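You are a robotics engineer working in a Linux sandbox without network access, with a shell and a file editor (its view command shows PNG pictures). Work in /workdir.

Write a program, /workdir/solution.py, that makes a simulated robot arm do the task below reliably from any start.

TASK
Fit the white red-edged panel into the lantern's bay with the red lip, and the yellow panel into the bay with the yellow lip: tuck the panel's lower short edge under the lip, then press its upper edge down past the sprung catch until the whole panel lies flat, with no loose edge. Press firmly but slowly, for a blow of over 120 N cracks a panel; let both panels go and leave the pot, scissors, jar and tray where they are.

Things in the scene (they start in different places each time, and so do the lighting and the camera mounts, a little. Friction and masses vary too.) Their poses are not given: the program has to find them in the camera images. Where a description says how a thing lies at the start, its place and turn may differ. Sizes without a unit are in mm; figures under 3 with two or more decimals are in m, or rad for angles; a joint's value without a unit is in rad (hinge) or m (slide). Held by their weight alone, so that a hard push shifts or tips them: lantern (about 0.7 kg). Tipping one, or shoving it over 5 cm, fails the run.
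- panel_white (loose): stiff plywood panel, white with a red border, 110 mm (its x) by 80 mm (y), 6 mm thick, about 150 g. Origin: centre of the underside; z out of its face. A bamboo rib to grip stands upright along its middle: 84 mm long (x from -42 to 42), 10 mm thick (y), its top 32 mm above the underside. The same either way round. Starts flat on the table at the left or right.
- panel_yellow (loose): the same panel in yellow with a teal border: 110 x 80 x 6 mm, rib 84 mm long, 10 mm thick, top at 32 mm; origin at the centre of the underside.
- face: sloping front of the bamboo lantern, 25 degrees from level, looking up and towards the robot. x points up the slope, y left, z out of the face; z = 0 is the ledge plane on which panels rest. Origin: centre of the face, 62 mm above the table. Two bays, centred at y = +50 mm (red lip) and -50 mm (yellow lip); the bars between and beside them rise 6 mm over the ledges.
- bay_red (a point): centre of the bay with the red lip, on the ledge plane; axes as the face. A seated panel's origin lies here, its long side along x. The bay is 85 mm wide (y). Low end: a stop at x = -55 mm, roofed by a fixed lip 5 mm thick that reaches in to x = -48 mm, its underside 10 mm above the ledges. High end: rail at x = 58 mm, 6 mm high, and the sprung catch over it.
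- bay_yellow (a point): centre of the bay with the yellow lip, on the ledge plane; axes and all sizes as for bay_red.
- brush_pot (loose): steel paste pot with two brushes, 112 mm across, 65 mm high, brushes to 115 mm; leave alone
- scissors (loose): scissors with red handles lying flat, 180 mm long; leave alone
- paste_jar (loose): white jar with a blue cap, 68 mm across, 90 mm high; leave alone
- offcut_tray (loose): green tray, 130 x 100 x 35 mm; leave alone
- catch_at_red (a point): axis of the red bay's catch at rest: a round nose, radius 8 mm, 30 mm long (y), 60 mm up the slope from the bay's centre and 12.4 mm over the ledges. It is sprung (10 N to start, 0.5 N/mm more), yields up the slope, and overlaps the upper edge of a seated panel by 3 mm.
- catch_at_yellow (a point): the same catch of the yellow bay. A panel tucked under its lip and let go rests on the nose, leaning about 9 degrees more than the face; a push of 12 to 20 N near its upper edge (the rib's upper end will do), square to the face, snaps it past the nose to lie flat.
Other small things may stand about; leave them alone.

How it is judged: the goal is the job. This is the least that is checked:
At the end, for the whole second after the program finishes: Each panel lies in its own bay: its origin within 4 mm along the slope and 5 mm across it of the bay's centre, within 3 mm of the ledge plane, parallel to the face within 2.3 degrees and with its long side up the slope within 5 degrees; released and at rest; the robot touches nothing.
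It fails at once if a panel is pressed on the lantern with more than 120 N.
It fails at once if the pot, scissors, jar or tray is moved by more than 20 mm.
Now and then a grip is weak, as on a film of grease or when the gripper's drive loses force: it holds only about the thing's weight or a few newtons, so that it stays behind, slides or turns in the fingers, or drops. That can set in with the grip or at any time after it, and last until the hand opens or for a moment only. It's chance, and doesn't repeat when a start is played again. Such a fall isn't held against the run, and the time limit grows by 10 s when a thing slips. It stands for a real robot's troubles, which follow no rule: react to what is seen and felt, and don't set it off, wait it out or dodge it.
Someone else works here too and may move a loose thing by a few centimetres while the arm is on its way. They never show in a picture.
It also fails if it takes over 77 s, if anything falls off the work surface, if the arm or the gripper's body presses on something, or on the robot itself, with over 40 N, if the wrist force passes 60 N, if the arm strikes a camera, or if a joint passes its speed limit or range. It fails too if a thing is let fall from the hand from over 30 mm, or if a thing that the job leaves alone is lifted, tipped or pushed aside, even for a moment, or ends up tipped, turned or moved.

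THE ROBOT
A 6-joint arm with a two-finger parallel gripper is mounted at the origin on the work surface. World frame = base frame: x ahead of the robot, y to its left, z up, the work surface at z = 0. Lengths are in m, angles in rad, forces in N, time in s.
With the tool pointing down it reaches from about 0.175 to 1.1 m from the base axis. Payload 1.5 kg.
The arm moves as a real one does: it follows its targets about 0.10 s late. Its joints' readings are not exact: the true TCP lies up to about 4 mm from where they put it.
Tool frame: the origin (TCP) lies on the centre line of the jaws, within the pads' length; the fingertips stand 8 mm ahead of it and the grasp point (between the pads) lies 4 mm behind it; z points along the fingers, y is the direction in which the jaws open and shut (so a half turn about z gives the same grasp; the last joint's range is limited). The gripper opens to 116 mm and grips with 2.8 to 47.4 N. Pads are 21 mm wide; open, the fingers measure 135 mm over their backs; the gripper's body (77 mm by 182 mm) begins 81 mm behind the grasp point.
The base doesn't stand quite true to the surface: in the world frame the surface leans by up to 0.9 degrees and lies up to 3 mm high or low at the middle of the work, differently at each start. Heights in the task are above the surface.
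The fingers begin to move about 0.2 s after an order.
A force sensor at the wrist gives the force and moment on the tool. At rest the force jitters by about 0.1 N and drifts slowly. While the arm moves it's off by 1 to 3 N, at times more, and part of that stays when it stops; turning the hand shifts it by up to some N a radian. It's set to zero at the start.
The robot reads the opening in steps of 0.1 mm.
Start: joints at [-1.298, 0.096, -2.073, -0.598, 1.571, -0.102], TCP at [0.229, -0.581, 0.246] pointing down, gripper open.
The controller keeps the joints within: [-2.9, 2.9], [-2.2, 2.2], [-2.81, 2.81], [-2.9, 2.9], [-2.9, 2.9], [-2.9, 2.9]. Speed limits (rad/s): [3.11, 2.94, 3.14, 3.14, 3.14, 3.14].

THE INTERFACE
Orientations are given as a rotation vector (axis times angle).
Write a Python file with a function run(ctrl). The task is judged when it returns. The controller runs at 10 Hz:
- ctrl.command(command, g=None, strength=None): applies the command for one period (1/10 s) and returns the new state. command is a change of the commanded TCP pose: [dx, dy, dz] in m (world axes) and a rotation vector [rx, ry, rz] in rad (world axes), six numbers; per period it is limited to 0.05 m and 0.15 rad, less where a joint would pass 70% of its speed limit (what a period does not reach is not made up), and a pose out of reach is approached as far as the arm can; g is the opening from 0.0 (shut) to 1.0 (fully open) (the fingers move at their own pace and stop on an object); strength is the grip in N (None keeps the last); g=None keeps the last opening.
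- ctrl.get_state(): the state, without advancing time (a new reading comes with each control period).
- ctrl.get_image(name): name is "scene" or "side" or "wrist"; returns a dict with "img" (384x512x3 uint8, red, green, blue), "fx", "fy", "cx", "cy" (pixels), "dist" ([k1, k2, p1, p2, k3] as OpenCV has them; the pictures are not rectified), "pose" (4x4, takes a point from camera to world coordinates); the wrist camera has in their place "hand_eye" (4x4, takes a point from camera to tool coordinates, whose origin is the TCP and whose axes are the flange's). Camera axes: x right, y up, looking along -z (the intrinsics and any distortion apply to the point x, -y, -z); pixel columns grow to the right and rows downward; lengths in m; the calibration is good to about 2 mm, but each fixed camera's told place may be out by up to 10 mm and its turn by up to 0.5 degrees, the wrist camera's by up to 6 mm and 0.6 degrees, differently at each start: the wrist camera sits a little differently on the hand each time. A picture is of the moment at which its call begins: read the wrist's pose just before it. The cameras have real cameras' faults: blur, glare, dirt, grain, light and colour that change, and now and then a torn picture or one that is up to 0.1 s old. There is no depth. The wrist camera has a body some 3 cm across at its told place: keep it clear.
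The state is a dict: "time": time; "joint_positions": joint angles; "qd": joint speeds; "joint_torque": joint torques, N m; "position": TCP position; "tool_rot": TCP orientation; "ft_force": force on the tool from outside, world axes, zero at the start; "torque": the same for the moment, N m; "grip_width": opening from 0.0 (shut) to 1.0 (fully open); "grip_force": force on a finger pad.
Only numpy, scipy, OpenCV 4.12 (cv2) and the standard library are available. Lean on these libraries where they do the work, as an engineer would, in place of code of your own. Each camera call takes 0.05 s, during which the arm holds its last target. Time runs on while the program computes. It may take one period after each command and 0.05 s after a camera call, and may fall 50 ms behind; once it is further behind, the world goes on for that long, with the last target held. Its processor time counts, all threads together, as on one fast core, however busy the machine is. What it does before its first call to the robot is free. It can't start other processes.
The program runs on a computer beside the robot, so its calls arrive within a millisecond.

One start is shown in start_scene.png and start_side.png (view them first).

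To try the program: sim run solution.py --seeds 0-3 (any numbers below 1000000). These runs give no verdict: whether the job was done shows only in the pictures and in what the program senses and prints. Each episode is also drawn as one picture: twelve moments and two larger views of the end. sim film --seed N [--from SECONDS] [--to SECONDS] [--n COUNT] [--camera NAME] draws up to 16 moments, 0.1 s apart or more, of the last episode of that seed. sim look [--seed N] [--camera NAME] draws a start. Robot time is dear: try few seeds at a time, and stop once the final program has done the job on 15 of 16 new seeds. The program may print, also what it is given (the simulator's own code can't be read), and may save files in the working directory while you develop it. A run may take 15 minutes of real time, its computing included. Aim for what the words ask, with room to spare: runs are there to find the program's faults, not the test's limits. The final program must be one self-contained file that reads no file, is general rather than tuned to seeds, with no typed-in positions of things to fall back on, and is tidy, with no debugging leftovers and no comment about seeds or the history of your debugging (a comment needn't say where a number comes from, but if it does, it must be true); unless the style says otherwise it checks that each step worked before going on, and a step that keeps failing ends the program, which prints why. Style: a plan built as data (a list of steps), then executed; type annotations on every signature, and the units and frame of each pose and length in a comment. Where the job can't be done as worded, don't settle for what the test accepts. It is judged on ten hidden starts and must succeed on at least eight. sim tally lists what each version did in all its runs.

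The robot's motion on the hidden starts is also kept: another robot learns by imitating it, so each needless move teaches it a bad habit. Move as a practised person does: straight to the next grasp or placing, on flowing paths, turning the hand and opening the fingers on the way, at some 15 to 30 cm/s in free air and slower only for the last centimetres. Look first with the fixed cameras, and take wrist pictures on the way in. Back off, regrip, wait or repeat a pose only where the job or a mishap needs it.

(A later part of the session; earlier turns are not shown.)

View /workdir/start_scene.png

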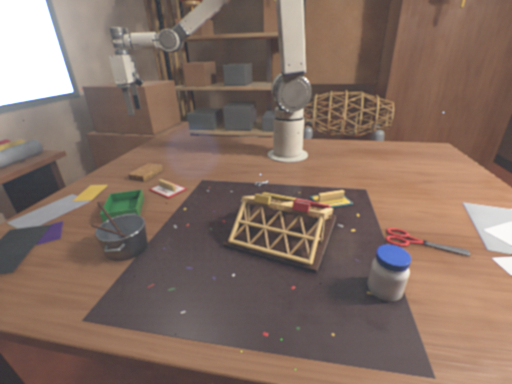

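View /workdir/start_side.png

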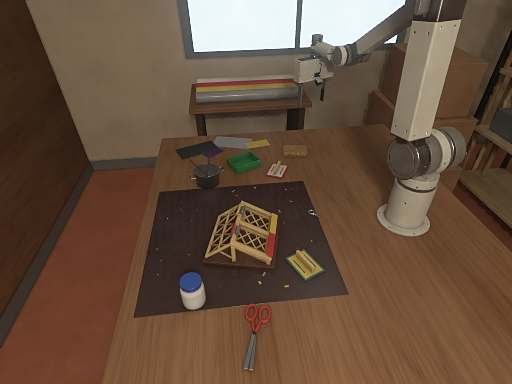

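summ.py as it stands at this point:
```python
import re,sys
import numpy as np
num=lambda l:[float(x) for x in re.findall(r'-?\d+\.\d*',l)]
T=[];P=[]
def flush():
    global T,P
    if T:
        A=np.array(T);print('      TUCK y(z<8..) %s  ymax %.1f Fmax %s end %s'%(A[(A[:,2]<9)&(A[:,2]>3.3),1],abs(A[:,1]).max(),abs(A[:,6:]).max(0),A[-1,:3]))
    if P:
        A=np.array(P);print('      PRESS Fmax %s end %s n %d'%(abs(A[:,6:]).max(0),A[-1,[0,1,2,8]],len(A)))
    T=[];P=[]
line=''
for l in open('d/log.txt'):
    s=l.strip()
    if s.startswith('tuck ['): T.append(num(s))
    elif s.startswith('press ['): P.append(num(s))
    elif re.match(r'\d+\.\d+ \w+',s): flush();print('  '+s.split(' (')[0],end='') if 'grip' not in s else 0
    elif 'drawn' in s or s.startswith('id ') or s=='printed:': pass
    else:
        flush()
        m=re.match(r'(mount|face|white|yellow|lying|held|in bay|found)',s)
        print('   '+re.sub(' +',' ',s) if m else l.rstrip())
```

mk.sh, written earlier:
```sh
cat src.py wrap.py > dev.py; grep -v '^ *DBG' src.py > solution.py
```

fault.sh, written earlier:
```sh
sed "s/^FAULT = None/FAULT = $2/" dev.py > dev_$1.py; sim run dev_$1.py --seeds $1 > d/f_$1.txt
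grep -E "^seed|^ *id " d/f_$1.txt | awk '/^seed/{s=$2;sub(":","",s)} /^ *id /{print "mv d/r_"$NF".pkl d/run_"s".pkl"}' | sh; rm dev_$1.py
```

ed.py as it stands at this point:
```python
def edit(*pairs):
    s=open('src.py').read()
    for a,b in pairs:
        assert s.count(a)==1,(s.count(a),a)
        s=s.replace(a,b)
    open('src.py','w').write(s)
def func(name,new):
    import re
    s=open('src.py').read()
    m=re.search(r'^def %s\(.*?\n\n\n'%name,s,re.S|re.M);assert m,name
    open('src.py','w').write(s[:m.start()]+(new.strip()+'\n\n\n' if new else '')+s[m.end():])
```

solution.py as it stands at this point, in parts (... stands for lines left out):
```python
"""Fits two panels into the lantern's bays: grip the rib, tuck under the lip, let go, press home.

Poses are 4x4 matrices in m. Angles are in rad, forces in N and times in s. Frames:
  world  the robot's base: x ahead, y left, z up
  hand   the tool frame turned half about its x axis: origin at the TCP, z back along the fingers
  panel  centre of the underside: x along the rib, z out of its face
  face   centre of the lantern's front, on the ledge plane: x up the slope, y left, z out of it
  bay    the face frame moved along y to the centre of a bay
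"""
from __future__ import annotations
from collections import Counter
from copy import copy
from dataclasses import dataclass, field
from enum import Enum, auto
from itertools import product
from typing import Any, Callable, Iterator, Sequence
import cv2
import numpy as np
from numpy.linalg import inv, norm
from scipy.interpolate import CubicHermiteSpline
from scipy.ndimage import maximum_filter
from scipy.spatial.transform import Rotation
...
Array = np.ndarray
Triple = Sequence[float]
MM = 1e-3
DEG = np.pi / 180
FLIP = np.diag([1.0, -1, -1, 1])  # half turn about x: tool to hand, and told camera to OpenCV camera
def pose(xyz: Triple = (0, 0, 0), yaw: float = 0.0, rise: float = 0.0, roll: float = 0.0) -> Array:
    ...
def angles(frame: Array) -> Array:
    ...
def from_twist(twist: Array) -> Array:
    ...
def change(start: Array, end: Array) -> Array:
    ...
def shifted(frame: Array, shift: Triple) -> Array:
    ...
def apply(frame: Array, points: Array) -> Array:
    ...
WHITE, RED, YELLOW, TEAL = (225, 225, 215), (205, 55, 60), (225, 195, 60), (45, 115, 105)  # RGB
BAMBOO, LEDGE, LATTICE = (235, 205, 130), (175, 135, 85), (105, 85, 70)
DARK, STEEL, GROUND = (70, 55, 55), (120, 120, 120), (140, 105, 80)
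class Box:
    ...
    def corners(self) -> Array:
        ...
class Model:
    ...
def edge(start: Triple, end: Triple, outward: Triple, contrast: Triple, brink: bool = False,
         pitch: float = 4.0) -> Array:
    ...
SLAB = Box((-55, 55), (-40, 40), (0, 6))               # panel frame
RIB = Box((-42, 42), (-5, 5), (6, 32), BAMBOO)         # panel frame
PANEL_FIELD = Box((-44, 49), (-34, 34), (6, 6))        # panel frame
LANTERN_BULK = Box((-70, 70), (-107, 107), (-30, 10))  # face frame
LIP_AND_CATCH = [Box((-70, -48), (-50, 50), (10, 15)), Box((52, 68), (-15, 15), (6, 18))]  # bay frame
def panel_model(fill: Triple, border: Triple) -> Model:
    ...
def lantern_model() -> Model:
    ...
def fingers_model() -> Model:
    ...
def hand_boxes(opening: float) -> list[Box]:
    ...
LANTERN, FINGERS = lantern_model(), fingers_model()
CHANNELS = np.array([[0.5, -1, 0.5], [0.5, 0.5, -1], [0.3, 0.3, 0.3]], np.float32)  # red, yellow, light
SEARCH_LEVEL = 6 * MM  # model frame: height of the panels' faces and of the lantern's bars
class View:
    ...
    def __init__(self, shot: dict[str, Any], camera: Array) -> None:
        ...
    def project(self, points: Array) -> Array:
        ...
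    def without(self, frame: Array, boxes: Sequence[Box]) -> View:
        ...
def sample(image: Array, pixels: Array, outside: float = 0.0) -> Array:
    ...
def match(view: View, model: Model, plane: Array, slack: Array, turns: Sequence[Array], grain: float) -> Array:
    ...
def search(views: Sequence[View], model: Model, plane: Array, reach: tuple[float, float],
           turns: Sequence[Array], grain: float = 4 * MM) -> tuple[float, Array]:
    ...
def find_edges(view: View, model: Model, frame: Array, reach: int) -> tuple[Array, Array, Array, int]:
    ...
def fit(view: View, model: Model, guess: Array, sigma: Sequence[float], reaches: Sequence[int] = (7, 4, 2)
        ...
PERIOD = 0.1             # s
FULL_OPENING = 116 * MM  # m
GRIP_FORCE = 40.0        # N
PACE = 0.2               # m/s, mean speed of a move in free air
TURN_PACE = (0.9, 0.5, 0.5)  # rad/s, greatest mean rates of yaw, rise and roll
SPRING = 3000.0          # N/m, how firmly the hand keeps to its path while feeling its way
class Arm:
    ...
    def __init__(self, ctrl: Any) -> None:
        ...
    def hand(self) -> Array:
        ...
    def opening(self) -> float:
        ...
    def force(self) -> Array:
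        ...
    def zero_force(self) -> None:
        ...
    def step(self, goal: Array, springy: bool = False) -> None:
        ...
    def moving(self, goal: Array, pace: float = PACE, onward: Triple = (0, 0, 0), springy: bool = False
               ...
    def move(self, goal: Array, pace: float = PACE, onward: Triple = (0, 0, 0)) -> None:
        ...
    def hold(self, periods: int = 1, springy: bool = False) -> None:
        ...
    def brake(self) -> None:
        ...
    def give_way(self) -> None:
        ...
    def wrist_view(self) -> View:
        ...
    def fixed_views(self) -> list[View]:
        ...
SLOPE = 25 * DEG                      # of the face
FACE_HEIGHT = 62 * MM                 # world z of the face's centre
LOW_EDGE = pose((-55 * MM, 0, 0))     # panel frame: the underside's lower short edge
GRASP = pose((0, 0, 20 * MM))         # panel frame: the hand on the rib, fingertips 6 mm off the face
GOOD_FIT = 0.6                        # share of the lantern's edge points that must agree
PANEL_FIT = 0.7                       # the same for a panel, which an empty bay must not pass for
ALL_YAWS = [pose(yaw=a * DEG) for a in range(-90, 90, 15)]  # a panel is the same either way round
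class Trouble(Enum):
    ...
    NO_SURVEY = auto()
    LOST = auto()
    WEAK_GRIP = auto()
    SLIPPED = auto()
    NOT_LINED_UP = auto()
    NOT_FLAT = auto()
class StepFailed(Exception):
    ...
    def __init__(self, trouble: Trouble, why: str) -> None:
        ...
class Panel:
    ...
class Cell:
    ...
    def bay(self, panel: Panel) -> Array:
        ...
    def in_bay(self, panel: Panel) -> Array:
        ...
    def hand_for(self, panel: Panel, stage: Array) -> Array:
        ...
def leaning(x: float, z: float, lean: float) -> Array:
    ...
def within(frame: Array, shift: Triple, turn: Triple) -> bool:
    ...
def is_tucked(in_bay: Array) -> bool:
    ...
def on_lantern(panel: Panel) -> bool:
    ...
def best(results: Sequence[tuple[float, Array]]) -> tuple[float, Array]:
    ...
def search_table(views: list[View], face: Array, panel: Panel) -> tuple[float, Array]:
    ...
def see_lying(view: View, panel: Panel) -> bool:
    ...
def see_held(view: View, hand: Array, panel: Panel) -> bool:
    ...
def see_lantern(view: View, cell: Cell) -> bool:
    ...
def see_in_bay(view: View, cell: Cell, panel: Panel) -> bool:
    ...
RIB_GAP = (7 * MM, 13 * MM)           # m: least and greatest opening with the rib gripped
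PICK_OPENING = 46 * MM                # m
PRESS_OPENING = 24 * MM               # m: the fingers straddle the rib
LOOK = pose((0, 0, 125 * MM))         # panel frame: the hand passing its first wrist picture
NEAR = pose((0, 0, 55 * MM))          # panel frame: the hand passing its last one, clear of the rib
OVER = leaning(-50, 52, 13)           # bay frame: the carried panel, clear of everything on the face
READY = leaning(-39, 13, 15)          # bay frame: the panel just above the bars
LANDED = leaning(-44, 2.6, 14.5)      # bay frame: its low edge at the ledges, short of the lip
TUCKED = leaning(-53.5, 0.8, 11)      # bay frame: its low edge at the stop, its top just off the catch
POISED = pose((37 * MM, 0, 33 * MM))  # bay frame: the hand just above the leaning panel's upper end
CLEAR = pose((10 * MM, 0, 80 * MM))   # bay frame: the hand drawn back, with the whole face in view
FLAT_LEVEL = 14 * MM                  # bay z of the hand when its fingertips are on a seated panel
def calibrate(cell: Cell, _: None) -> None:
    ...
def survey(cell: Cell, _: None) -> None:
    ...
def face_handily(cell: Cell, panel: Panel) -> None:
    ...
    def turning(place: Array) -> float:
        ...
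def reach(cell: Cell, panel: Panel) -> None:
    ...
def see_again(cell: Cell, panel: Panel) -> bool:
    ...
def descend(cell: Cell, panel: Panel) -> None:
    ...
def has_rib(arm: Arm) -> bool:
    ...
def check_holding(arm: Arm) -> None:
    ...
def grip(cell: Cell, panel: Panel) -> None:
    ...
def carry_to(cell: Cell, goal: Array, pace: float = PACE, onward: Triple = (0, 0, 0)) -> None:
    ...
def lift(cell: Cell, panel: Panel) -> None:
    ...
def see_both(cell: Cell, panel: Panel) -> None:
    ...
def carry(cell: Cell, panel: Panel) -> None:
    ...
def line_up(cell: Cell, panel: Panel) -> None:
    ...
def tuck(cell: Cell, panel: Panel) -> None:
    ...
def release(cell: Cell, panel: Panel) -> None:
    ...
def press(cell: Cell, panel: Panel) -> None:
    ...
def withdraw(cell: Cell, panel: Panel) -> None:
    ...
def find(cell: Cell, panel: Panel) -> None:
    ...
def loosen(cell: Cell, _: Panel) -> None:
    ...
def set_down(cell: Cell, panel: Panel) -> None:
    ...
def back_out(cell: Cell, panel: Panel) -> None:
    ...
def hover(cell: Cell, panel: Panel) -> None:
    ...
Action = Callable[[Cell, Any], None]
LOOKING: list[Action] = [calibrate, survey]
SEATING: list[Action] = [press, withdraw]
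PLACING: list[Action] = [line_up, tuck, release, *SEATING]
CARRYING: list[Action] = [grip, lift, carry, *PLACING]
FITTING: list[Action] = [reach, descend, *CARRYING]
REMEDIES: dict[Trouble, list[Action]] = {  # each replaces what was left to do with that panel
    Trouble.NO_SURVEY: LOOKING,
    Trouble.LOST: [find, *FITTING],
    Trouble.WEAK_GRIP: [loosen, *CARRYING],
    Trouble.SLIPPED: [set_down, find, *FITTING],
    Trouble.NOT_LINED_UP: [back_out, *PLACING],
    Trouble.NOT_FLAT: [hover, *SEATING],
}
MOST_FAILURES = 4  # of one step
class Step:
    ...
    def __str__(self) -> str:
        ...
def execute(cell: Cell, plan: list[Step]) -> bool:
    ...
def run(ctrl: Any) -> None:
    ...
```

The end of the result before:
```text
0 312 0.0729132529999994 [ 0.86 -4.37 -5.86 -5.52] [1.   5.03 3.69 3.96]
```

```bash
cd /workdir; awk 'length>120{print FILENAME": "FNR": "length}' solution.py; wc -l solution.py; sed -n '/- the arm$/,$p' solution.py | head -330
```

```bash
cd /workdir; sed -n '/- the arm$/,$p' solution.py | tail -n +331
```

```text
964 solution.py
# ---------------------------------------------------------------- the arm

PERIOD = 0.1             # s
FULL_OPENING = 116 * MM  # m
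GRIP_FORCE = 40.0        # N
PACE = 0.2               # m/s, mean speed of a move in free air
TURN_PACE = (0.9, 0.5, 0.5)  # rad/s, greatest mean rates of yaw, rise and roll
SPRING = 3000.0          # N/m, how firmly the hand keeps to its path while feeling its way


class Arm:
    """The robot, moved by world poses of the hand frame."""

    def __init__(self, ctrl: Any) -> None:
        self.ctrl = ctrl
        self.state = ctrl.get_state()
        self.wanted = self.hand      # world: where the hand should be
        self.commanded = self.hand   # world: wanted, with the trim added
        self.trim = np.zeros(6)      # m and rad, world: makes up for the servos' steady error
        self.rates = np.zeros(6)     # m/s (world) and rad/s (yaw, rise, roll) of wanted
        self.jaws = FULL_OPENING     # m, the opening ordered
        self.tare = np.zeros(3)      # N, world: the force reading when nothing is touched
        self.mount_fix = np.eye(4)   # hand frame: takes the wrist camera's told pose to its true one

    @property
    def hand(self) -> Array:
        """World pose of the hand, as the joints read."""
        return from_twist(np.r_[self.state["position"], self.state["tool_rot"]]) @ FLIP

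    @property
    def opening(self) -> float:
        """Gap between the pads (m)."""
        return self.state["grip_width"] * FULL_OPENING

    @property
    def force(self) -> Array:
        """Force on the tool (N, world) gained since the last zero_force()."""
        return self.state["ft_force"] - self.tare

    def zero_force(self) -> None:
        """Takes the present force reading to mean no contact."""
        self.tare = np.array(self.state["ft_force"])

    def step(self, goal: Array, springy: bool = False) -> None:
        """Heads for goal (world) for one period; if springy, it gives way to force alike in all directions."""
        previous, self.wanted = self.wanted, goal
        target = shifted(goal, self.trim[:3])
        target[:3, :3] = Rotation.from_rotvec(self.trim[3:]).as_matrix() @ goal[:3, :3]
        self.state = self.ctrl.command(change(self.commanded, target), self.jaws / FULL_OPENING, GRIP_FORCE)
        self.commanded = target
        stride = change(previous, goal)
        error = change(self.hand, previous) + 0.1 * stride  # the hand runs about 0.9 periods late
        slow = norm(stride[:3]) < 10 * MM and norm(stride[3:]) < 3 * DEG
        cut_short = norm(error[:3]) > 15 * MM or norm(error[3:]) > 3 * DEG  # by a joint's range or speed
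        if slow or cut_short:
            if springy:
                error[:3] += self.force / SPRING
            self.trim += 0.3 * error

    def moving(self, goal: Array, pace: float = PACE, onward: Triple = (0, 0, 0), springy: bool = False
               ) -> Iterator[float]:
        """Carries the present motion on smoothly to goal (world), yielding the time left after each period.

        pace: mean speed (m/s); onward: velocity (m/s, world) with which the goal is passed.
        """
        start, end = (np.r_[frame[:3, 3], angles(frame)] for frame in (self.wanted, goal))
        seconds = max(norm((end - start)[:3]) / pace, *np.abs(end - start)[3:] / TURN_PACE, 2 * PERIOD)
        times = PERIOD * np.arange(1, np.ceil(seconds / PERIOD - 0.25) + 1)
        spline = CubicHermiteSpline([0, times[-1]], [start, end], [self.rates, np.r_[onward, 0, 0, 0]])
        for time, row, self.rates in zip(times, spline(times), spline(times, 1)):
            self.step(pose(row[:3], *row[3:]), springy)
            yield times[-1] - time

    def move(self, goal: Array, pace: float = PACE, onward: Triple = (0, 0, 0)) -> None:
        """Runs moving() to its end."""
        for _ in self.moving(goal, pace, onward):
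            pass

    def hold(self, periods: int = 1, springy: bool = False) -> None:
        """Stays where it is."""
        self.rates = np.zeros(6)
        for _ in range(periods):
            self.step(self.wanted, springy)

    def brake(self) -> None:
        """Comes smoothly to rest."""
        if self.rates.any():
            row = np.r_[self.wanted[:3, 3], angles(self.wanted)] + self.rates * PERIOD
            self.move(pose(row[:3], *row[3:]))
        self.hold()

    def give_way(self) -> None:
        """Stops pushing: drops the rest of the path and takes the present pose as the one wanted."""
        self.wanted, self.trim = self.hand, np.zeros(6)
        self.hold()

    def wrist_view(self) -> View:
        """A wrist picture, placed in the world, with the gripper masked out."""
        self.state = self.ctrl.get_state()
        shot = self.ctrl.get_image("wrist")
        view = View(shot, self.hand @ self.mount_fix @ FLIP @ shot["hand_eye"])
        return view.without(self.hand, hand_boxes(self.opening))

    def fixed_views(self) -> list[View]:
        """Pictures of the two fixed cameras, the sharper one first."""
        shots = [self.ctrl.get_image(name) for name in ("side", "scene")]
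        return [View(shot, shot["pose"]) for shot in shots]


# ---------------------------------------------------------------- the cell and what is known of it

SLOPE = 25 * DEG                      # of the face
FACE_HEIGHT = 62 * MM                 # world z of the face's centre
LOW_EDGE = pose((-55 * MM, 0, 0))     # panel frame: the underside's lower short edge
GRASP = pose((0, 0, 20 * MM))         # panel frame: the hand on the rib, fingertips 6 mm off the face
GOOD_FIT = 0.6                        # share of the lantern's edge points that must agree
PANEL_FIT = 0.7                       # the same for a panel, which an empty bay must not pass for
ALL_YAWS = [pose(yaw=a * DEG) for a in range(-90, 90, 15)]  # a panel is the same either way round


class Trouble(Enum):
    """Ways in which a step fails; REMEDIES says what is done about each."""
    NO_SURVEY = auto()
    LOST = auto()
    WEAK_GRIP = auto()
    SLIPPED = auto()
    NOT_LINED_UP = auto()
    NOT_FLAT = auto()


class StepFailed(Exception):
    """A step's check did not pass."""

    def __init__(self, trouble: Trouble, why: str) -> None:
        super().__init__(why)
        self.trouble = trouble


@dataclass(eq=False)
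class Panel:
    """A panel and where it was last seen."""
    name: str
    model: Model
    bay_y: float                               # m, face frame: centre of its bay
    place: Array = field(default_factory=pose)  # world: where it lies, or lay before it was picked up
    held: Array = field(default_factory=pose)   # hand frame: how it sits in the fingers
    seated: bool = False
    not_at: list[Array] = field(default_factory=list)  # world: look-alikes that the wrist camera ruled out


@dataclass
class Cell:
    """The arm, the panels and the lantern."""
    arm: Arm
    panels: list[Panel]
    face: Array = field(default_factory=pose)  # world: the lantern's face, as last seen

    def bay(self, panel: Panel) -> Array:
        """World pose of a panel's bay."""
        return self.face @ pose((0, panel.bay_y, 0))

    def in_bay(self, panel: Panel) -> Array:
        """Pose of a lying panel in its bay's frame."""
        return inv(self.bay(panel)) @ panel.place

    def hand_for(self, panel: Panel, stage: Array) -> Array:
        """World pose of the hand that puts the held panel at stage (bay frame)."""
        return self.bay(panel) @ stage @ inv(panel.held)


def leaning(x: float, z: float, lean: float) -> Array:
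    """Pose (bay frame) of a panel whose low edge is at x, z (mm) and which leans by lean (degrees)."""
    return pose((x * MM, 0, z * MM), rise=lean * DEG) @ inv(LOW_EDGE)


def within(frame: Array, shift: Triple, turn: Triple) -> bool:
    """Whether a pose is within shift (mm along x, y, z) and turn (degrees of yaw, rise, roll) of its parent."""
    return bool(np.all(np.abs(np.r_[frame[:3, 3] / MM, angles(frame) / DEG]) < np.r_[shift, turn]))


def is_tucked(in_bay: Array) -> bool:
    """Whether a panel (pose in the bay frame) has its low edge under the lip, ready for pressing."""
    return within(inv(LOW_EDGE) @ in_bay @ LOW_EDGE, (5, 4.5, 5), (5, 14, 4))


def on_lantern(panel: Panel) -> bool:
    """Whether a lying panel is too high to be on the table."""
    return panel.place[2, 3] > 35 * MM


def best(results: Sequence[tuple[float, Array]]) -> tuple[float, Array]:
    """The (score, pose) pair with the highest score."""
    return max(results, key=lambda result: result[0])


def search_table(views: list[View], face: Array, panel: Panel) -> tuple[float, Array]:
    """Best match (score, world pose) of a panel on the work area, in the fixed cameras; face is a world pose."""
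    views = [view.without(face, [LANTERN_BULK]) for view in views]
    for place in panel.not_at:
        views = [view.without(place, [SLAB]) for view in views]
    halves = [pose((0.45, y, 0)) for y in (-0.26, 0.26)]  # world
    return best([search(views, panel.model, half, (0.24, 0.24), ALL_YAWS) for half in halves])


def see_lying(view: View, panel: Panel) -> bool:
    """Updates panel.place from a wrist picture, looking wider if it has been moved or lies tilted."""
    tilt = 0.5 if panel.place[2, 2] > np.cos(3 * DEG) else 5  # degrees by which the guess may be out
    share, place = fit(view, panel.model, panel.place, (10, 10, 10, tilt, tilt, 10), (10, 6, 4, 2))
    for enough, reach, turns, tilt in ((0.92, 0.06, ALL_YAWS[4:9], tilt), (PANEL_FIT, 0.1, ALL_YAWS, 15)):
        if share < enough:
            _, guess = search([view], panel.model, panel.place, (reach, reach), turns)
            refit = fit(view, panel.model, guess, (10, 10, 10, tilt, tilt, 10), (10, 8, 6, 4, 2))
            share, place = best([(share, place), refit])
    if share > PANEL_FIT:
        panel.place = place
    return share > PANEL_FIT


def see_held(view: View, hand: Array, panel: Panel) -> bool:
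    """Updates panel.held from a wrist picture taken at hand (world)."""
    sigma = (10, 2, 10, 0.1, 15, 0.4)
    share, place = fit(view, panel.model, hand @ panel.held, sigma)
    if share < 0.8:
        level = hand @ inv(GRASP)
        guesses = [search([view], panel.model, level, (0.05, 0.004), [pose(rise=a * DEG) for a in rises])[1]
                   for rises in ((-55, -40, -25), (-12, 0, 12), (25, 40, 55))]
        share, place = best([(share, place)] + [fit(view, panel.model, g, sigma, (12, 8, 6, 4, 2)) for g in guesses])
    if share > PANEL_FIT:
        panel.held = inv(hand) @ place
    return share > PANEL_FIT


def see_lantern(view: View, cell: Cell) -> bool:
    """Updates cell.face from a wrist picture, looking wider if it is not where it was thought to be."""
    for panel in cell.panels:
        if panel.seated:
            view = view.without(cell.bay(panel), [PANEL_FIELD, RIB])
    sigma = (10, 10, 10, 0.7, 0.7, 3)
    share, face = fit(view, LANTERN, cell.face, sigma)
    for reach in (0.025, 0.06):
        if share < 0.75:
            _, guess = search([view], LANTERN, cell.face, (reach, reach), [pose()])
            share, face = best([(share, face), fit(view, LANTERN, guess, sigma, (10, 6, 4, 2))])
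    if share > GOOD_FIT:
        cell.face = face
    return share > GOOD_FIT


def see_in_bay(view: View, cell: Cell, panel: Panel) -> bool:
    """Updates cell.face and panel.place from one wrist picture of the panel let go in its bay."""
    if not see_lantern(view, cell):
        return False
    bay = cell.bay(panel)
    view = view.without(bay, LIP_AND_CATCH)
    share, place = best([fit(view, panel.model, bay @ leaning(-54.5, 0, lean), (3, 3, 2, 2, 3, 2), (6, 3, 2))
                         for lean in (0, 9)])
    if share > PANEL_FIT:
        panel.place = place
    return share > PANEL_FIT


# ---------------------------------------------------------------- the steps

RIB_GAP = (7 * MM, 13 * MM)           # m: least and greatest opening with the rib gripped
PICK_OPENING = 46 * MM                # m
PRESS_OPENING = 24 * MM               # m: the fingers straddle the rib
LOOK = pose((0, 0, 125 * MM))         # panel frame: the hand passing its first wrist picture
NEAR = pose((0, 0, 55 * MM))          # panel frame: the hand passing its last one, clear of the rib
OVER = leaning(-50, 52, 13)           # bay frame: the carried panel, clear of everything on the face
READY = leaning(-39, 13, 15)          # bay frame: the panel just above the bars
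LANDED = leaning(-44, 2.6, 14.5)      # bay frame: its low edge at the ledges, short of the lip
TUCKED = leaning(-53.5, 0.8, 11)      # bay frame: its low edge at the stop, its top just off the catch
POISED = pose((37 * MM, 0, 33 * MM))  # bay frame: the hand just above the leaning panel's upper end
CLEAR = pose((10 * MM, 0, 80 * MM))   # bay frame: the hand drawn back, with the whole face in view
FLAT_LEVEL = 14 * MM                  # bay z of the hand when its fingertips are on a seated panel


def calibrate(cell: Cell, _: None) -> None:
    """Finds how the wrist camera sits on the hand from where it sees the open fingers."""
    arm = cell.arm
    view, hand = arm.wrist_view(), arm.hand
    view.hidden[:] = 0
    starts = [hand @ pose((x * MM, y * MM, 0)) for x, y in ((0, 0), *product((-4, 4), repeat=2))]  # world
    share, seen = best([fit(view, FINGERS, start, (5, 5, 5, 0.2, 0.2, 0.3), (12, 7, 4, 2)) for start in starts])
    if share < 0.75 or not within(inv(seen) @ hand, (9, 9, 9), (1.5, 1.5, 1.5)):
        raise StepFailed(Trouble.NO_SURVEY, "the wrist camera does not show the fingers clearly")
    arm.mount_fix = inv(seen) @ hand @ arm.mount_fix


def survey(cell: Cell, _: None) -> None:
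    """Finds the lantern and the panels in the fixed cameras."""
    views = cell.arm.fixed_views()
    score, face = search(views[:1], LANTERN, pose((0.58, 0, FACE_HEIGHT)), (0.22, 0.25),
                         [pose(yaw=a * DEG, rise=SLOPE) for a in range(-40, 41, 8)], 5 * MM)
    share, cell.face = fit(views[0], LANTERN, face, (10, 10, 2, 0.3, 1, 3), (3, 2, 2))
    if score < 0.45:
        raise StepFailed(Trouble.NO_SURVEY, "the lantern is not seen")
    for panel in cell.panels:
        score, panel.place = search_table(views, cell.face, panel)
        if score < 0.3:
            raise StepFailed(Trouble.NO_SURVEY, f"the {panel.name} panel is not seen")


def face_handily(cell: Cell, panel: Panel) -> None:
    """Of a panel's two like ways round, takes the one that needs the least turning of the wrist."""
    x, y = panel.place[:2, 3]
    radial, now, lantern = np.arctan2(y, x), angles(cell.arm.wanted)[0], angles(cell.face)[0]

    def turning(place: Array) -> float:
        """Cost of gripping the panel at place (world), high near the last joint's limit."""
        yaw = angles(place)[0]
        return abs(yaw - now) + 1.5 * abs(yaw - lantern) + 100 * (abs(yaw - radial) > 145 * DEG)

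    panel.place = min((panel.place, panel.place @ pose(yaw=np.pi)), key=turning)


def reach(cell: Cell, panel: Panel) -> None:
    """Goes over the panel, opening and turning the hand, and sights it on the way down."""
    arm = cell.arm
    arm.jaws = PICK_OPENING
    face_handily(cell, panel)
    if not within(inv(panel.place) @ arm.wanted, (25, 25, 200), (30, 30, 30)):
        if arm.wanted[2, 3] < 0.1:
            arm.move(shifted(arm.wanted, (0, 0, 0.12 - arm.wanted[2, 3])), 0.13, (0, 0, 0.1))
        arm.move(panel.place @ LOOK, onward=-0.11 * panel.place[:3, 2])
        if not (see_lying(arm.wrist_view(), panel) or see_again(cell, panel)):
            panel.not_at.append(panel.place)
            raise StepFailed(Trouble.LOST, "the panel is not where it was seen")
        face_handily(cell, panel)
```

```text

def see_again(cell: Cell, panel: Panel) -> bool:
    """Stops for a second wrist picture of a lying panel, when the first was of no use."""
    cell.arm.brake()
    return see_lying(cell.arm.wrist_view(), panel)


def descend(cell: Cell, panel: Panel) -> None:
    """Lowers the open fingers on either side of the rib."""
    arm = cell.arm
    for _ in range(3):
        aimed = panel.place
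        arm.move(aimed @ NEAR, 0.11, -0.06 * aimed[:3, 2])
        if not (see_lying(arm.wrist_view(), panel) or see_again(cell, panel)):
            raise StepFailed(Trouble.LOST, "the panel is not under the hand")
        if within(inv(aimed) @ panel.place, (15, 10, 20), (12, 12, 12)):
            break
        arm.brake()
    arm.zero_force()
    for time_left in arm.moving(panel.place @ GRASP, 0.06):
        if arm.force @ panel.place[:3, 2] > 6:
            arm.give_way()
            if (inv(panel.place) @ arm.hand)[2, 3] > 28 * MM:
                raise StepFailed(Trouble.LOST, "the fingers met something above the panel")
            break
        if time_left < 1.5 * PERIOD:
            arm.jaws = 0.0


def has_rib(arm: Arm) -> bool:
    """Whether the fingers stand as far apart as the rib is thick."""
    return RIB_GAP[0] < arm.opening < RIB_GAP[1]


def check_holding(arm: Arm) -> None:
    """Fails the step if the rib is no longer between the fingers."""
    if not has_rib(arm):
        raise StepFailed(Trouble.LOST, "the panel left the fingers")


def grip(cell: Cell, panel: Panel) -> None:
    """Closes on the rib, and checks the gap and the force once the fingers have stopped."""
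    arm = cell.arm
    arm.jaws = 0.0
    for _ in range(10):
        before = arm.opening
        arm.hold(springy=True)
        firm = arm.state["grip_force"] > GRIP_FORCE / 2
        if arm.opening < RIB_GAP[1] and (firm or before - arm.opening < 0.2 * MM):
            break
    if not (has_rib(arm) and firm):
        raise StepFailed(Trouble.WEAK_GRIP if has_rib(arm) else Trouble.LOST,
                         f"the fingers closed to {arm.opening / MM:.1f} mm with {arm.state['grip_force']:.0f} N")
    panel.held = inv(GRASP)


def carry_to(cell: Cell, goal: Array, pace: float = PACE, onward: Triple = (0, 0, 0)) -> None:
    """Moves the hand to goal (world), as Arm.move does, watching that the panel stays in it."""
    for _ in cell.arm.moving(goal, pace, onward):
        check_holding(cell.arm)


def lift(cell: Cell, panel: Panel) -> None:
    """Raises the panel clear of its neighbours and checks that it has come along unshifted."""
    arm = cell.arm
    if on_lantern(panel):
        drawn_out = panel.place @ LOW_EDGE @ pose((12 * MM, 0, 2 * MM), rise=6 * DEG) @ inv(LOW_EDGE)
        carry_to(cell, drawn_out @ GRASP, 0.03)
        carry_to(cell, shifted(arm.wanted, 0.045 * cell.face[:3, 2]), 0.1)
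    else:
        toward = change(arm.wanted, cell.bay(panel))[:3] * (1, 1, 0)
        toward /= norm(toward)
        carry_to(cell, shifted(arm.wanted, (0, 0, 0.1) + 0.012 * toward), 0.13, (0, 0, 0.1) + 0.08 * toward)
    see_held(arm.wrist_view(), arm.hand, panel)
    if not on_lantern(panel) and not within(GRASP @ panel.held, (12, 6, 6), (5, 7, 5)):
        raise StepFailed(Trouble.SLIPPED, "the panel has shifted in the fingers")


def see_both(cell: Cell, panel: Panel) -> None:
    """Measures the held panel and the lantern in one wrist picture, so that mounting errors cancel."""
    arm = cell.arm
    check_holding(arm)
    view = arm.wrist_view()
    if not see_held(view, arm.hand, panel):
        raise StepFailed(Trouble.NOT_LINED_UP, "the panel is not seen in the fingers")
    if not within(GRASP @ pose(rise=-6 * DEG) @ panel.held, (35, 8, 16), (5, 19, 5)):
        raise StepFailed(Trouble.SLIPPED, "the panel sits too badly in the fingers to be tucked")
    if not see_lantern(view.without(arm.hand @ panel.held, [SLAB, RIB]), cell):
        raise StepFailed(Trouble.NOT_LINED_UP, "the lantern is not seen")


def carry(cell: Cell, panel: Panel) -> None:
    """Brings the panel over its bay, tilting it on the way."""
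    carry_to(cell, cell.hand_for(panel, OVER), onward=-0.06 * cell.face[:3, 2])
    see_both(cell, panel)


def line_up(cell: Cell, panel: Panel) -> None:
    """Comes down to just above the bars and takes the picture that the tuck is aimed by."""
    arm = cell.arm
    for _ in range(3):
        carry_to(cell, cell.hand_for(panel, READY), 0.07)
        arm.hold(2)
        see_both(cell, panel)
        if within(inv(cell.hand_for(panel, READY)) @ arm.hand, (6, 4, 8), (3, 4, 1.5)):
            return
    raise StepFailed(Trouble.NOT_LINED_UP, "the panel does not stay lined up with its bay")


def tuck(cell: Cell, panel: Panel) -> None:
    """Sweeps the low edge down to the ledges and under the lip."""
    arm, bay = cell.arm, cell.bay(panel)
    # The last bit of roll is harmless, and taking it out now would make the sticky joints swerve.
    askew = pose(roll=angles(inv(bay) @ arm.wanted @ panel.held)[2])  # panel frame
    arm.zero_force()
    for stage, pace, onward in ((LANDED, 0.025, -0.016 * bay[:3, 0]), (TUCKED, 0.018, np.zeros(3))):
        for _ in arm.moving(cell.hand_for(panel, stage @ askew), pace, onward, springy=True):
            check_holding(arm)
            if norm(arm.force) > 20:
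                arm.give_way()
                raise StepFailed(Trouble.NOT_LINED_UP, "the panel met something on its way under the lip")
    arm.hold(springy=True)
    if (inv(bay) @ arm.hand @ panel.held @ LOW_EDGE)[0, 3] > -49 * MM:
        raise StepFailed(Trouble.NOT_LINED_UP, "the panel stopped short of the lip")


def release(cell: Cell, panel: Panel) -> None:
    """Lets the panel down on to the catch and checks that it lies under the lip."""
    arm = cell.arm
    arm.jaws = PRESS_OPENING
    arm.hold(4, springy=True)
    panel.place = arm.hand @ panel.held
    if not any(see_in_bay(arm.wrist_view(), cell, panel) and is_tucked(cell.in_bay(panel)) for _ in range(2)):
        raise StepFailed(Trouble.LOST, "the panel did not stay under the lip")


def press(cell: Cell, panel: Panel) -> None:
    """Pushes the upper end past the catch, straight down so that the lantern is not shoved along."""
    arm, bay = cell.arm, cell.bay(panel)
    poised = shifted(bay @ POISED, cell.in_bay(panel)[1, 3] * bay[:3, 1])  # world
    down = np.array([0, 0, -1.0])  # world
    arm.move(poised, 0.06, 0.015 * down)
    arm.zero_force()
    touched = -np.inf  # m, bay z of the hand at the first touch
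    for _ in arm.moving(shifted(poised, 0.036 * down), 0.015, 0.01 * down, springy=True):
        push, level = arm.force @ bay[:3, 2], (inv(bay) @ arm.hand)[2, 3]
        if push > 4:
            touched = max(touched, level)
        past_catch = touched - level > 11 * MM
        if push > (8 if past_catch else 30):
            break
    arm.rates = np.zeros(6)
    if level > FLAT_LEVEL + 5 * MM:
        raise StepFailed(Trouble.NOT_FLAT, f"the panel is {(level - FLAT_LEVEL) / MM:.0f} mm proud at {push:.0f} N")


def withdraw(cell: Cell, panel: Panel) -> None:
    """Draws the hand back and checks on the way that the panel lies flat in its bay."""
    arm = cell.arm
    arm.move(cell.bay(panel) @ CLEAR, 0.11, 0.06 * cell.face[:3, 2])
    for _ in range(3):
        seen = see_in_bay(arm.wrist_view(), cell, panel)
        if seen and within(cell.in_bay(panel), (4, 4.5, 4.5), (4, 3.5, 3.5)):
            panel.seated = True
            return
        arm.brake()
    if seen and is_tucked(cell.in_bay(panel)):
        raise StepFailed(Trouble.NOT_FLAT, "the panel does not lie flat")
    raise StepFailed(Trouble.LOST, "the panel is not in its bay")


def find(cell: Cell, panel: Panel) -> None:
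    """Opens the empty hand, draws it back if it is close to anything, and looks for the panel."""
    arm = cell.arm
    arm.jaws = PICK_OPENING
    arm.brake()
    arm.hold(3)
    in_face = inv(cell.face) @ arm.hand
    over_lantern = within(in_face, (150, 190, 300), (180, 180, 180))
    lack = 0.09 - in_face[2, 3] if over_lantern else 0.075 - arm.hand[2, 3]  # m
    if lack > 5 * MM:
        arm.move(arm.wanted @ pose((0, 0, min(lack, 0.08))), 0.1)
        arm.hold()
    view = arm.wrist_view()
    planes = [pose((*arm.hand[:2, 3], 0))]  # world
    if over_lantern:
        if see_in_bay(view, cell, panel) and is_tucked(cell.in_bay(panel)):
            raise StepFailed(Trouble.NOT_FLAT, "the panel lies under its lip")
        planes += [cell.face @ pose((0, y, 8 * MM)) for y in (-0.05, 0.05)]
    guesses = [search([view], panel.model, plane, (0.16, 0.16), ALL_YAWS)[1] for plane in planes]
    share, place = best([fit(view, panel.model, g, (10, 10, 20, 15, 15, 10), (12, 10, 8, 6, 4, 2)) for g in guesses])
    if share < PANEL_FIT:
        score, place = search_table(arm.fixed_views(), cell.face, panel)
        if score < 0.4:
            raise StepFailed(Trouble.LOST, "the panel is not seen lying face up")
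    panel.place = place


def loosen(cell: Cell, _: Panel) -> None:
    """Opens the fingers a little, for a fresh grip."""
    cell.arm.jaws = PRESS_OPENING
    cell.arm.hold(4)


def set_down(cell: Cell, panel: Panel) -> None:
    """Lays the panel back on the table where it was picked up."""
    arm = cell.arm
    arm.brake()
    spot = panel.place  # world
    if norm(change(spot, arm.hand)[:2]) > 0.06:
        carry_to(cell, shifted(arm.wanted, (0, 0, max(0.0, 0.15 - arm.wanted[2, 3]))), 0.1, (0, 0, 0.05))
        carry_to(cell, shifted(spot, (0, 0, 0.1)) @ inv(panel.held), onward=(0, 0, -0.1))
    carry_to(cell, shifted(spot, (0, 0, 0.02)) @ inv(panel.held), 0.11, (0, 0, -0.03))
    arm.zero_force()
    for _ in arm.moving(shifted(spot, (0, 0, -2 * MM)) @ inv(panel.held), 0.03, springy=True):
        if arm.force[2] > 5:
            break
    arm.hold(springy=True)


def back_out(cell: Cell, panel: Panel) -> None:
    """Takes the panel back the way it came, if it has gone below the bars."""
    cell.arm.brake()
    if (inv(cell.bay(panel)) @ cell.arm.hand @ panel.held @ LOW_EDGE)[2, 3] < 8 * MM:
        carry_to(cell, cell.hand_for(panel, leaning(-40, 4, 15)), 0.03, 0.02 * cell.face[:3, 2])
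        carry_to(cell, cell.hand_for(panel, READY), 0.04)
    cell.arm.hold()
    see_both(cell, panel)


def hover(cell: Cell, panel: Panel) -> None:
    """Goes over the bay with the fingers ready to straddle the rib, and checks the tuck."""
    cell.arm.jaws = PRESS_OPENING
    cell.arm.move(cell.bay(panel) @ CLEAR, 0.12)
    cell.arm.hold(2)
    if not (see_in_bay(cell.arm.wrist_view(), cell, panel) and is_tucked(cell.in_bay(panel))):
        raise StepFailed(Trouble.LOST, "the panel is not under its lip")


# ---------------------------------------------------------------- the plan

Action = Callable[[Cell, Any], None]
LOOKING: list[Action] = [calibrate, survey]
SEATING: list[Action] = [press, withdraw]
PLACING: list[Action] = [line_up, tuck, release, *SEATING]
CARRYING: list[Action] = [grip, lift, carry, *PLACING]
FITTING: list[Action] = [reach, descend, *CARRYING]
REMEDIES: dict[Trouble, list[Action]] = {  # each replaces what was left to do with that panel
    Trouble.NO_SURVEY: LOOKING,
    Trouble.LOST: [find, *FITTING],
    Trouble.WEAK_GRIP: [loosen, *CARRYING],
    Trouble.SLIPPED: [set_down, find, *FITTING],
    Trouble.NOT_LINED_UP: [back_out, *PLACING],
    Trouble.NOT_FLAT: [hover, *SEATING],
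}
MOST_FAILURES = 4  # of one step


@dataclass(frozen=True)
class Step:
    """One action, and the panel that it concerns."""
    action: Action
    panel: Panel | None = None

    def __str__(self) -> str:
        return self.action.__name__ + (f" ({self.panel.name} panel)" if self.panel else "")


def execute(cell: Cell, plan: list[Step]) -> bool:
    """Runs the steps in order, splicing in the remedy when one fails. False if one keeps failing."""
    failures: Counter[Step] = Counter()
    while plan:
        step, *plan = plan
        try:
            step.action(cell, step.panel)
        except StepFailed as failure:
            failures[step] += 1
            print(f"{step} failed: {failure}")
            if failures[step] == MOST_FAILURES:
                print(f"Giving up: {step} has failed {MOST_FAILURES} times.")
                return False
            plan = ([Step(action, step.panel) for action in REMEDIES[failure.trouble]]
                    + [later for later in plan if later.panel is not step.panel])
    return True


def run(ctrl: Any) -> None:
    """Surveys the table, then fits the nearer panel and the other one."""
    cell = Cell(Arm(ctrl), [Panel("white", panel_model(WHITE, RED), 50 * MM),
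                            Panel("yellow", panel_model(YELLOW, TEAL), -50 * MM)])
    if not execute(cell, [Step(action) for action in LOOKING]):
        return
    order = sorted(cell.panels, key=lambda panel: norm(change(cell.arm.hand, panel.place)[:3]))
    if execute(cell, [Step(action, panel) for panel in order for action in FITTING]):
        print("Both panels lie flat in their bays.")
    cell.arm.brake()
```

```bash
cd /workdir; export OMP_NUM_THREADS=1 OPENBLAS_NUM_THREADS=1; python - <<'E'
from ed import *
import re
edit(('''Poses are 4x4 matrices in m. Angles are in rad, forces in N and times in s. Frames:
''','''Poses are 4x4 matrices. Lengths are in m, speeds in m/s, angles in rad, forces in N and times in s,
except where a comment or a docstring says mm or degrees. Frames:
'''),
('''PERIOD = 0.1             # s
FULL_OPENING = 116 * MM  # m
GRIP_FORCE = 40.0        # N
PACE = 0.2               # m/s, mean speed of a move in free air
''','''PERIOD = 0.1                 # s
FULL_OPENING = 116 * MM      # m
GRIP_FORCE = 40.0            # N
PACE = 0.2                   # m/s, mean speed of a move in free air
'''),('SPRING = 3000.0          #','SPRING = 3000.0              #'),
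('''SLOPE = 25 * DEG                      # of the face
FACE_HEIGHT = 62 * MM                 # world z of the face's centre
''','''SLOPE = 25 * DEG                      # rad, of the face
FACE_HEIGHT = 62 * MM                 # m, world z of the face's centre
'''),('GOOD_FIT = 0.6   ','LANTERN_FIT = 0.6'),
('# bay z of the hand when','# m, bay z of the hand when'),
('''    bay_y: float                               # m, face frame: centre of its bay
    place: Array = field(default_factory=pose)  # world: where it lies, or lay before it was picked up
    held: Array = field(default_factory=pose)   # hand frame: how it sits in the fingers
    seated: bool = False
    not_at: list[Array] = field(default_factory=list)  # world: look-alikes that the wrist camera ruled out
''','''    bay_y: float                                       # m, face frame: centre of its bay
    place: Array = field(default_factory=pose)         # world: where it lies, or lay before it was picked up
    held: Array = field(default_factory=pose)          # hand frame: how it sits in the fingers
    not_at: list[Array] = field(default_factory=list)  # world: look-alikes that the wrist camera ruled out
    seated: bool = False
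'''),
('panel.place[2, 3] > 35 * MM','panel.place[2, 3] > 35 * MM  # world z'),
('for y in (-0.26, 0.26)]  # world','for y in (-0.26, 0.26)]  # world: middles of the two areas searched'),
('''    score, face = search(views[:1], LANTERN, pose((0.58, 0, FACE_HEIGHT)), (0.22, 0.25),
                         [pose(yaw=a * DEG, rise=SLOPE) for a in range(-40, 41, 8)], 5 * MM)
    share, cell.face = fit(views[0], LANTERN, face, (10, 10, 2, 0.3, 1, 3), (3, 2, 2))
    DBG(f"face {score:.2f}", cell.face, share)
    if score < 0.45:
        raise StepFailed(Trouble.NO_SURVEY, "the lantern is not seen")
''','''    middle = pose((0.58, 0, FACE_HEIGHT))  # world: middle of the area searched
    turns = [pose(yaw=a * DEG, rise=SLOPE) for a in range(-40, 41, 8)]
    score, face = search(views[:1], LANTERN, middle, (0.22, 0.25), turns, 5 * MM)
    if score < 0.45:
        raise StepFailed(Trouble.NO_SURVEY, "the lantern is not seen")
    cell.face = fit(views[0], LANTERN, face, (10, 10, 2, 0.3, 1, 3), (3, 2, 2))[1]
    DBG("face", cell.face, score)
'''),
('    sigma = (10, 2, 10, 0.1, 15, 0.4)','    sigma = (10, 2, 10, 0.1, 15, 0.4)  # mm and degrees, panel frame: it can slip only between the pads'),
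('    sigma = (10, 10, 10, 0.7, 0.7, 3)','    sigma = (10, 10, 10, 0.7, 0.7, 3)  # mm and degrees, face frame'),
('for reach in (0.025, 0.06):','for reach in (0.025, 0.06):  # m'),
('        level = hand @ inv(GRASP)','        level = hand @ inv(GRASP)  # world'),
('        if arm.wanted[2, 3] < 0.1:','        if arm.wanted[2, 3] < 0.1:  # m, world z: too low to pass over things'),
('        aimed = panel.place','        aimed = panel.place  # world'),
('''        drawn_out = panel.place @ LOW_EDGE @ pose((12 * MM, 0, 2 * MM), rise=6 * DEG) @ inv(LOW_EDGE)
        carry_to(cell, drawn_out @ GRASP, 0.03)
''','''        drawn_out = pose((12 * MM, 0, 2 * MM), rise=6 * DEG)  # frame of the low edge: out from under a lip
        carry_to(cell, panel.place @ LOW_EDGE @ drawn_out @ inv(LOW_EDGE) @ GRASP, 0.03)
'''),
('[:3] * (1, 1, 0)\n','[:3] * (1, 1, 0)  # world\n'),
('0.13, (0, 0, 0.1) + 0.08 * toward)','0.13, (0, 0, 0.08) + 0.08 * toward)'),
('''    see_held(arm.wrist_view(), arm.hand, panel)
    if not on_lantern''','''    seen = see_held(arm.wrist_view(), arm.hand, panel)
    if seen and not on_lantern'''),
('''    if not within(GRASP @ pose(rise=-6 * DEG)''','''    # The arm has more room to make up for a panel that has turned one way than the other.
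    if not within(GRASP @ pose(rise=-6 * DEG)'''),
('(inv(bay) @ arm.hand)[2, 3]\n        DBG2','(inv(bay) @ arm.hand)[2, 3]  # N and m, along bay z\n        DBG2'),
('0.075 - arm.hand[2, 3]  # m','0.075 - arm.hand[2, 3]  # m, of height to look from'),
('''WHITE, RED), 50 * MM),''','''WHITE, RED), bay_y=50 * MM),'''),('TEAL), -50 * MM)','TEAL), bay_y=-50 * MM)'),
('def face_handily','def choose_way_round'),
('''    cell.arm.brake()
    if (inv(cell.bay''','''    cell.arm.brake()
    if (inv(cell.bay'''),
('def find(cell','# ---------------------------------------------------------------- steps for mishaps\n\ndef find(cell'))
s=open('src.py').read().replace('GOOD_FIT','LANTERN_FIT').replace('face_handily','choose_way_round')
moved=''
for f in ('choose_way_round','see_again','see_both','has_rib','check_holding','carry_to'):
    m=re.search(r'^def %s\(.*?\n\n\n'%f,s,re.S|re.M);moved+=m.group();s=s[:m.start()]+s[m.end():]
gap='RIB_GAP = (7 * MM, 13 * MM)           # m: least and greatest opening with the rib gripped\n'
s=s.replace(gap,'').replace('LANTERN_FIT = 0.6',gap+'LANTERN_FIT = 0.6')
h='# ---------------------------------------------------------------- the steps\n'
s=s.replace(h,moved+h);open('src.py','w').write(s)
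E
sh mk.sh; awk 'length>120{print FNR": "length}' solution.py; python t7.py; sh fault.sh 24 "('lay',(11,-50,17),0,13)"; sh fault.sh 28 "('lay',(5,0,19),8,12)"; cat d/f_24.txt d/f_28.txt > d/log.txt; python summ.py | grep -vE "^   (white|yellow)|^   face (0.[89]|1.0)"
```

```text
panel clr, finger clr, elbow, j4, j6, qd, carry z
[[ 7.79 38.88 -2.84 -2.47  0.17  1.32  0.15]
 [14.36 44.94 -2.82 -2.45  0.24  1.4   0.15]
 [26.81 45.33 -2.79 -2.42  0.42  1.47  0.15]
 [37.   46.2  -2.63 -2.22  1.23  1.64  0.16]
 [37.   47.12 -2.48 -2.09  2.08  1.93  0.18]
 [37.   47.5  -2.44 -2.03  2.26  2.04  0.18]
 [37.   47.69 -2.41 -1.98  2.37  2.1   0.18]]
seed 24: ran (34.23 s, 0.13 s of it while the program computed)
  peaks (forces smoothed over 0.04 s; joint_speed as a share of its limit): {'wrist_N': 16.51, 'joint_speed': 0.53}; upsets: ['panel_white was moved 35 mm at 1.5 s']
  0.00 calibrate   mount 1.00 [-4.4 -4.9 1.6] [-0.3 -0. -0.2]
  0.00 survey   face 0.71 [538.2 -91. 60.9] [ 0.7 25.6 -0.1]
  0.00 reach   lying 1.00 [ 465. -370. -0.] [46. 0.2 0.1]
  2.48 descend   lying 1.00 [ 464.6 -370.5 -1.6] [46. 0.7 0.1]
  4.38 lift   held 1.00 [ 0.5 0.1 -20.2] [-0.1 0.9 0. ]
  5.18 carry   held 0.95 [ 1. 0.2 -19.4] [-0.1 1. 0. ]
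   face 0.74 [537.2 -82.4 65.1] [-0. 25.7 0.3]
  6.83 line_up   held 0.96 [ 0.9 0.2 -19.7] [-0.1 1.1 0. ]
  7.58 tuck    FAULT ('lay', (11, -50, 17), 0, 13)
    tuck (white panel) failed: injected
  10.23 find   face 0.49 [536.5 -83.5 65.3] [ 0.1 25.8 0.7]
   found 0.92 [ 533.9 -132. 72.1] [-0. 36.4 1.3]
  11.33 reach  11.33 descend   lying 0.93 [ 533.5 -131.9 72.6] [-0.1 36.8 1.7]
  12.83 lift   held 0.93 [ -0.5 0.1 -19.3] [-0.1 -0.7 0. ]
  13.73 carry   held 0.96 [ -0.6 0.2 -19.3] [-0.1 -0.9 0. ]
   face 0.76 [536.2 -82.7 66.3] [ 0.2 26.1 0.7]
  14.28 line_up   held 0.96 [ -0.6 0.1 -19.5] [-0.2 -0.8 0. ]
  15.03 tuck      TUCK y(z<8..) [0.5]  ymax 1.2 Fmax [1.1 0.8 1.8] end [-53.7  -0.1   2.6]
  16.28 release   face 0.86 [537.1 -82.8 64.4] [-0. 25.9 0.9]
   in bay 0.98 [-0.3 0.3 7.4] [-0. 8. 0.4]
  16.68 press      PRESS Fmax [ 8.2  2.1 17. ] end [25.4  0.5 13.4 12.6] n 15
  18.93 withdraw   face 0.86 [537.9 -82.9 64.7] [-0.2 26.2 1. ]
   in bay 1.00 [1.1 0.2 0.4] [-0.1 0.7 -0. ]
  19.63 reach   lying 1.00 [341.2 383.7 6.7] [75.6 0.1 0. ]
  21.88 descend   lying 1.00 [341.3 383.7 5.9] [75.6 0.6 -0. ]
  23.68 lift   held 1.00 [ -0.8 -0. -19.9] [-0.1 0.7 -0. ]
  24.48 carry   held 0.93 [ -0.2 0.2 -18.5] [-0.1 1.3 -0. ]
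   face 0.73 [537.9 -83.6 65.1] [-0.3 26.2 1. ]
  27.23 line_up   held 0.93 [ -0.3 0.2 -18.8] [-0.1 1.3 0. ]
   face 0.68 [538. -83.6 64.2] [-0.2 26.1 0.8]
  28.08 tuck      TUCK y(z<8..) [0.8]  ymax 2.5 Fmax [1.9 1.6 6.8] end [-53.   -0.1   2.8]
  29.23 release   face 0.62 [538. -83.6 64.3] [-0.2 26.2 0.8]
   in bay 0.96 [-0.3 0.9 7.1] [0.1 7.9 0.3]
  29.63 press      PRESS Fmax [ 9.3  2.1 16. ] end [26.5  1.5 13.5 16. ] n 15
  31.88 withdraw   face 0.66 [538.6 -84.1 64.2] [ 0.2 26.4 0.5]
   in bay 0.93 [1.5 0.5 0.8] [-0. 0.9 0.8]
    Both panels lie flat in their bays.
1 run
seed 28: ran (36.38 s, 0.13 s of it while the program computed)
  peaks (forces smoothed over 0.04 s; joint_speed as a share of its limit): {'wrist_N': 14.87, 'joint_speed': 0.52}
  0.00 calibrate   mount 1.00 [-2.6 -2.7 2. ] [ 0.1 -0.1 0.1]
  0.00 survey   face 0.72 [548.3 136. 61.4] [-16.2 25.2 0.3]
  0.00 reach   lying 1.00 [ 419.6 -178.7 3.9] [51.2 0.1 -0. ]
  2.58 descend   lying 1.00 [ 419.3 -178.9 3.1] [51.2 0.4 -0.2]
  4.38 lift   held 1.00 [ 0.7 0.1 -20.3] [0. 0.4 0. ]
  5.18 carry   held 1.00 [ 0.3 0.1 -20.4] [0.1 0.2 0. ]
  7.13 line_up   held 1.00 [ 0.3 0.1 -20.5] [0.1 0.3 0. ]
  7.98 tuck    FAULT ('lay', (5, 0, 19), 8, 12)
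    tuck (white panel) failed: injected
  10.03 find   face 0.99 [555.3 134.8 67.2] [-16.1 25.9 0.2]
   in bay 0.62 [ 3.9 -0.1 3.6] [0.2 0.1 2.1]
   found 0.36 [650. 190.9 5.3] [-6.2 -8. 22.1]
   found fixed 0.61 [410. 176. 0.] [-15. -0. 0.]
  11.13 reach   lying 1.00 [413.6 169.7 3.6] [-17.7 0.2 0. ]
  12.58 descend   lying 1.00 [413.3 169.8 3.2] [-17.7 0.7 -0. ]
  14.38 lift   held 0.99 [ 2.3 0.2 -18.8] [-0. 0.6 0. ]
  15.18 carry   held 1.00 [ 2.4 0.2 -18.7] [-0. 0.4 0. ]
  16.53 line_up   held 1.00 [ 2.4 0.2 -18.8] [-0. 0.3 0. ]
  17.38 tuck      TUCK y(z<8..) [-0.  -0.2]  ymax 1.9 Fmax [1.4 0.5 5.1] end [-53.1  -0.3   2.7]
  18.53 release   face 1.00 [555.1 135.1 66.9] [-16.2 26. 0.1]
   in bay 1.00 [ 0.2 -0.8 9.1] [-0. 9.2 0.4]
  18.93 press      PRESS Fmax [ 8.3  3.5 15.5] end [26.3 -2.1 14.3 13.2] n 14
  21.08 withdraw   face 0.96 [556.3 135.3 67.2] [-16.3 26.1 0. ]
   in bay 0.97 [ 0.1 -0.8 0.1] [-0. 0.1 0.5]
  21.78 reach   lying 1.00 [504.7 396.3 5.2] [-25.1 0.2 0. ]
  22.93 descend   lying 1.00 [504.4 396.5 5.1] [-25.1 0.6 0.1]
  24.73 lift    lift (yellow panel) failed: the panel left the fingers
  25.13 find   found 0.99 [504.7 398.1 5.5] [-24.8 0.8 0. ]
  25.73 reach  25.73 descend   lying 1.00 [504.6 398.2 5.4] [-24.8 0.8 0. ]
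  27.13 lift   held 0.99 [ 0.5 0.2 -19.5] [0. 0.3 0. ]
  27.93 carry   held 1.00 [ 0.7 0.2 -19.3] [0.1 0.2 0. ]
  29.48 line_up   held 1.00 [ 0.7 0.2 -19.4] [0.1 0.2 0. ]
  30.33 tuck      TUCK y(z<8..) [-0.6]  ymax 1.7 Fmax [0.9 0.5 0.7] end [-53.1  -0.1   2.3]
  31.48 release   face 0.99 [556. 135. 66.6] [-16.4 26. 0.1]
   in bay 1.00 [ 0.1 -0.6 8.9] [0. 9.1 0.3]
  31.88 press      PRESS Fmax [ 8.6  2.7 14.5] end [25.3 -1.9 14.3 11.5] n 14
  34.03 withdraw   face 0.98 [556.8 134.8 66.9] [-16.3 26.1 0.3]
   in bay 1.00 [ 0.2 -0.6 0.3] [ 0.1 -0.1 0.4]
    Both panels lie flat in their bays.
1 run
```

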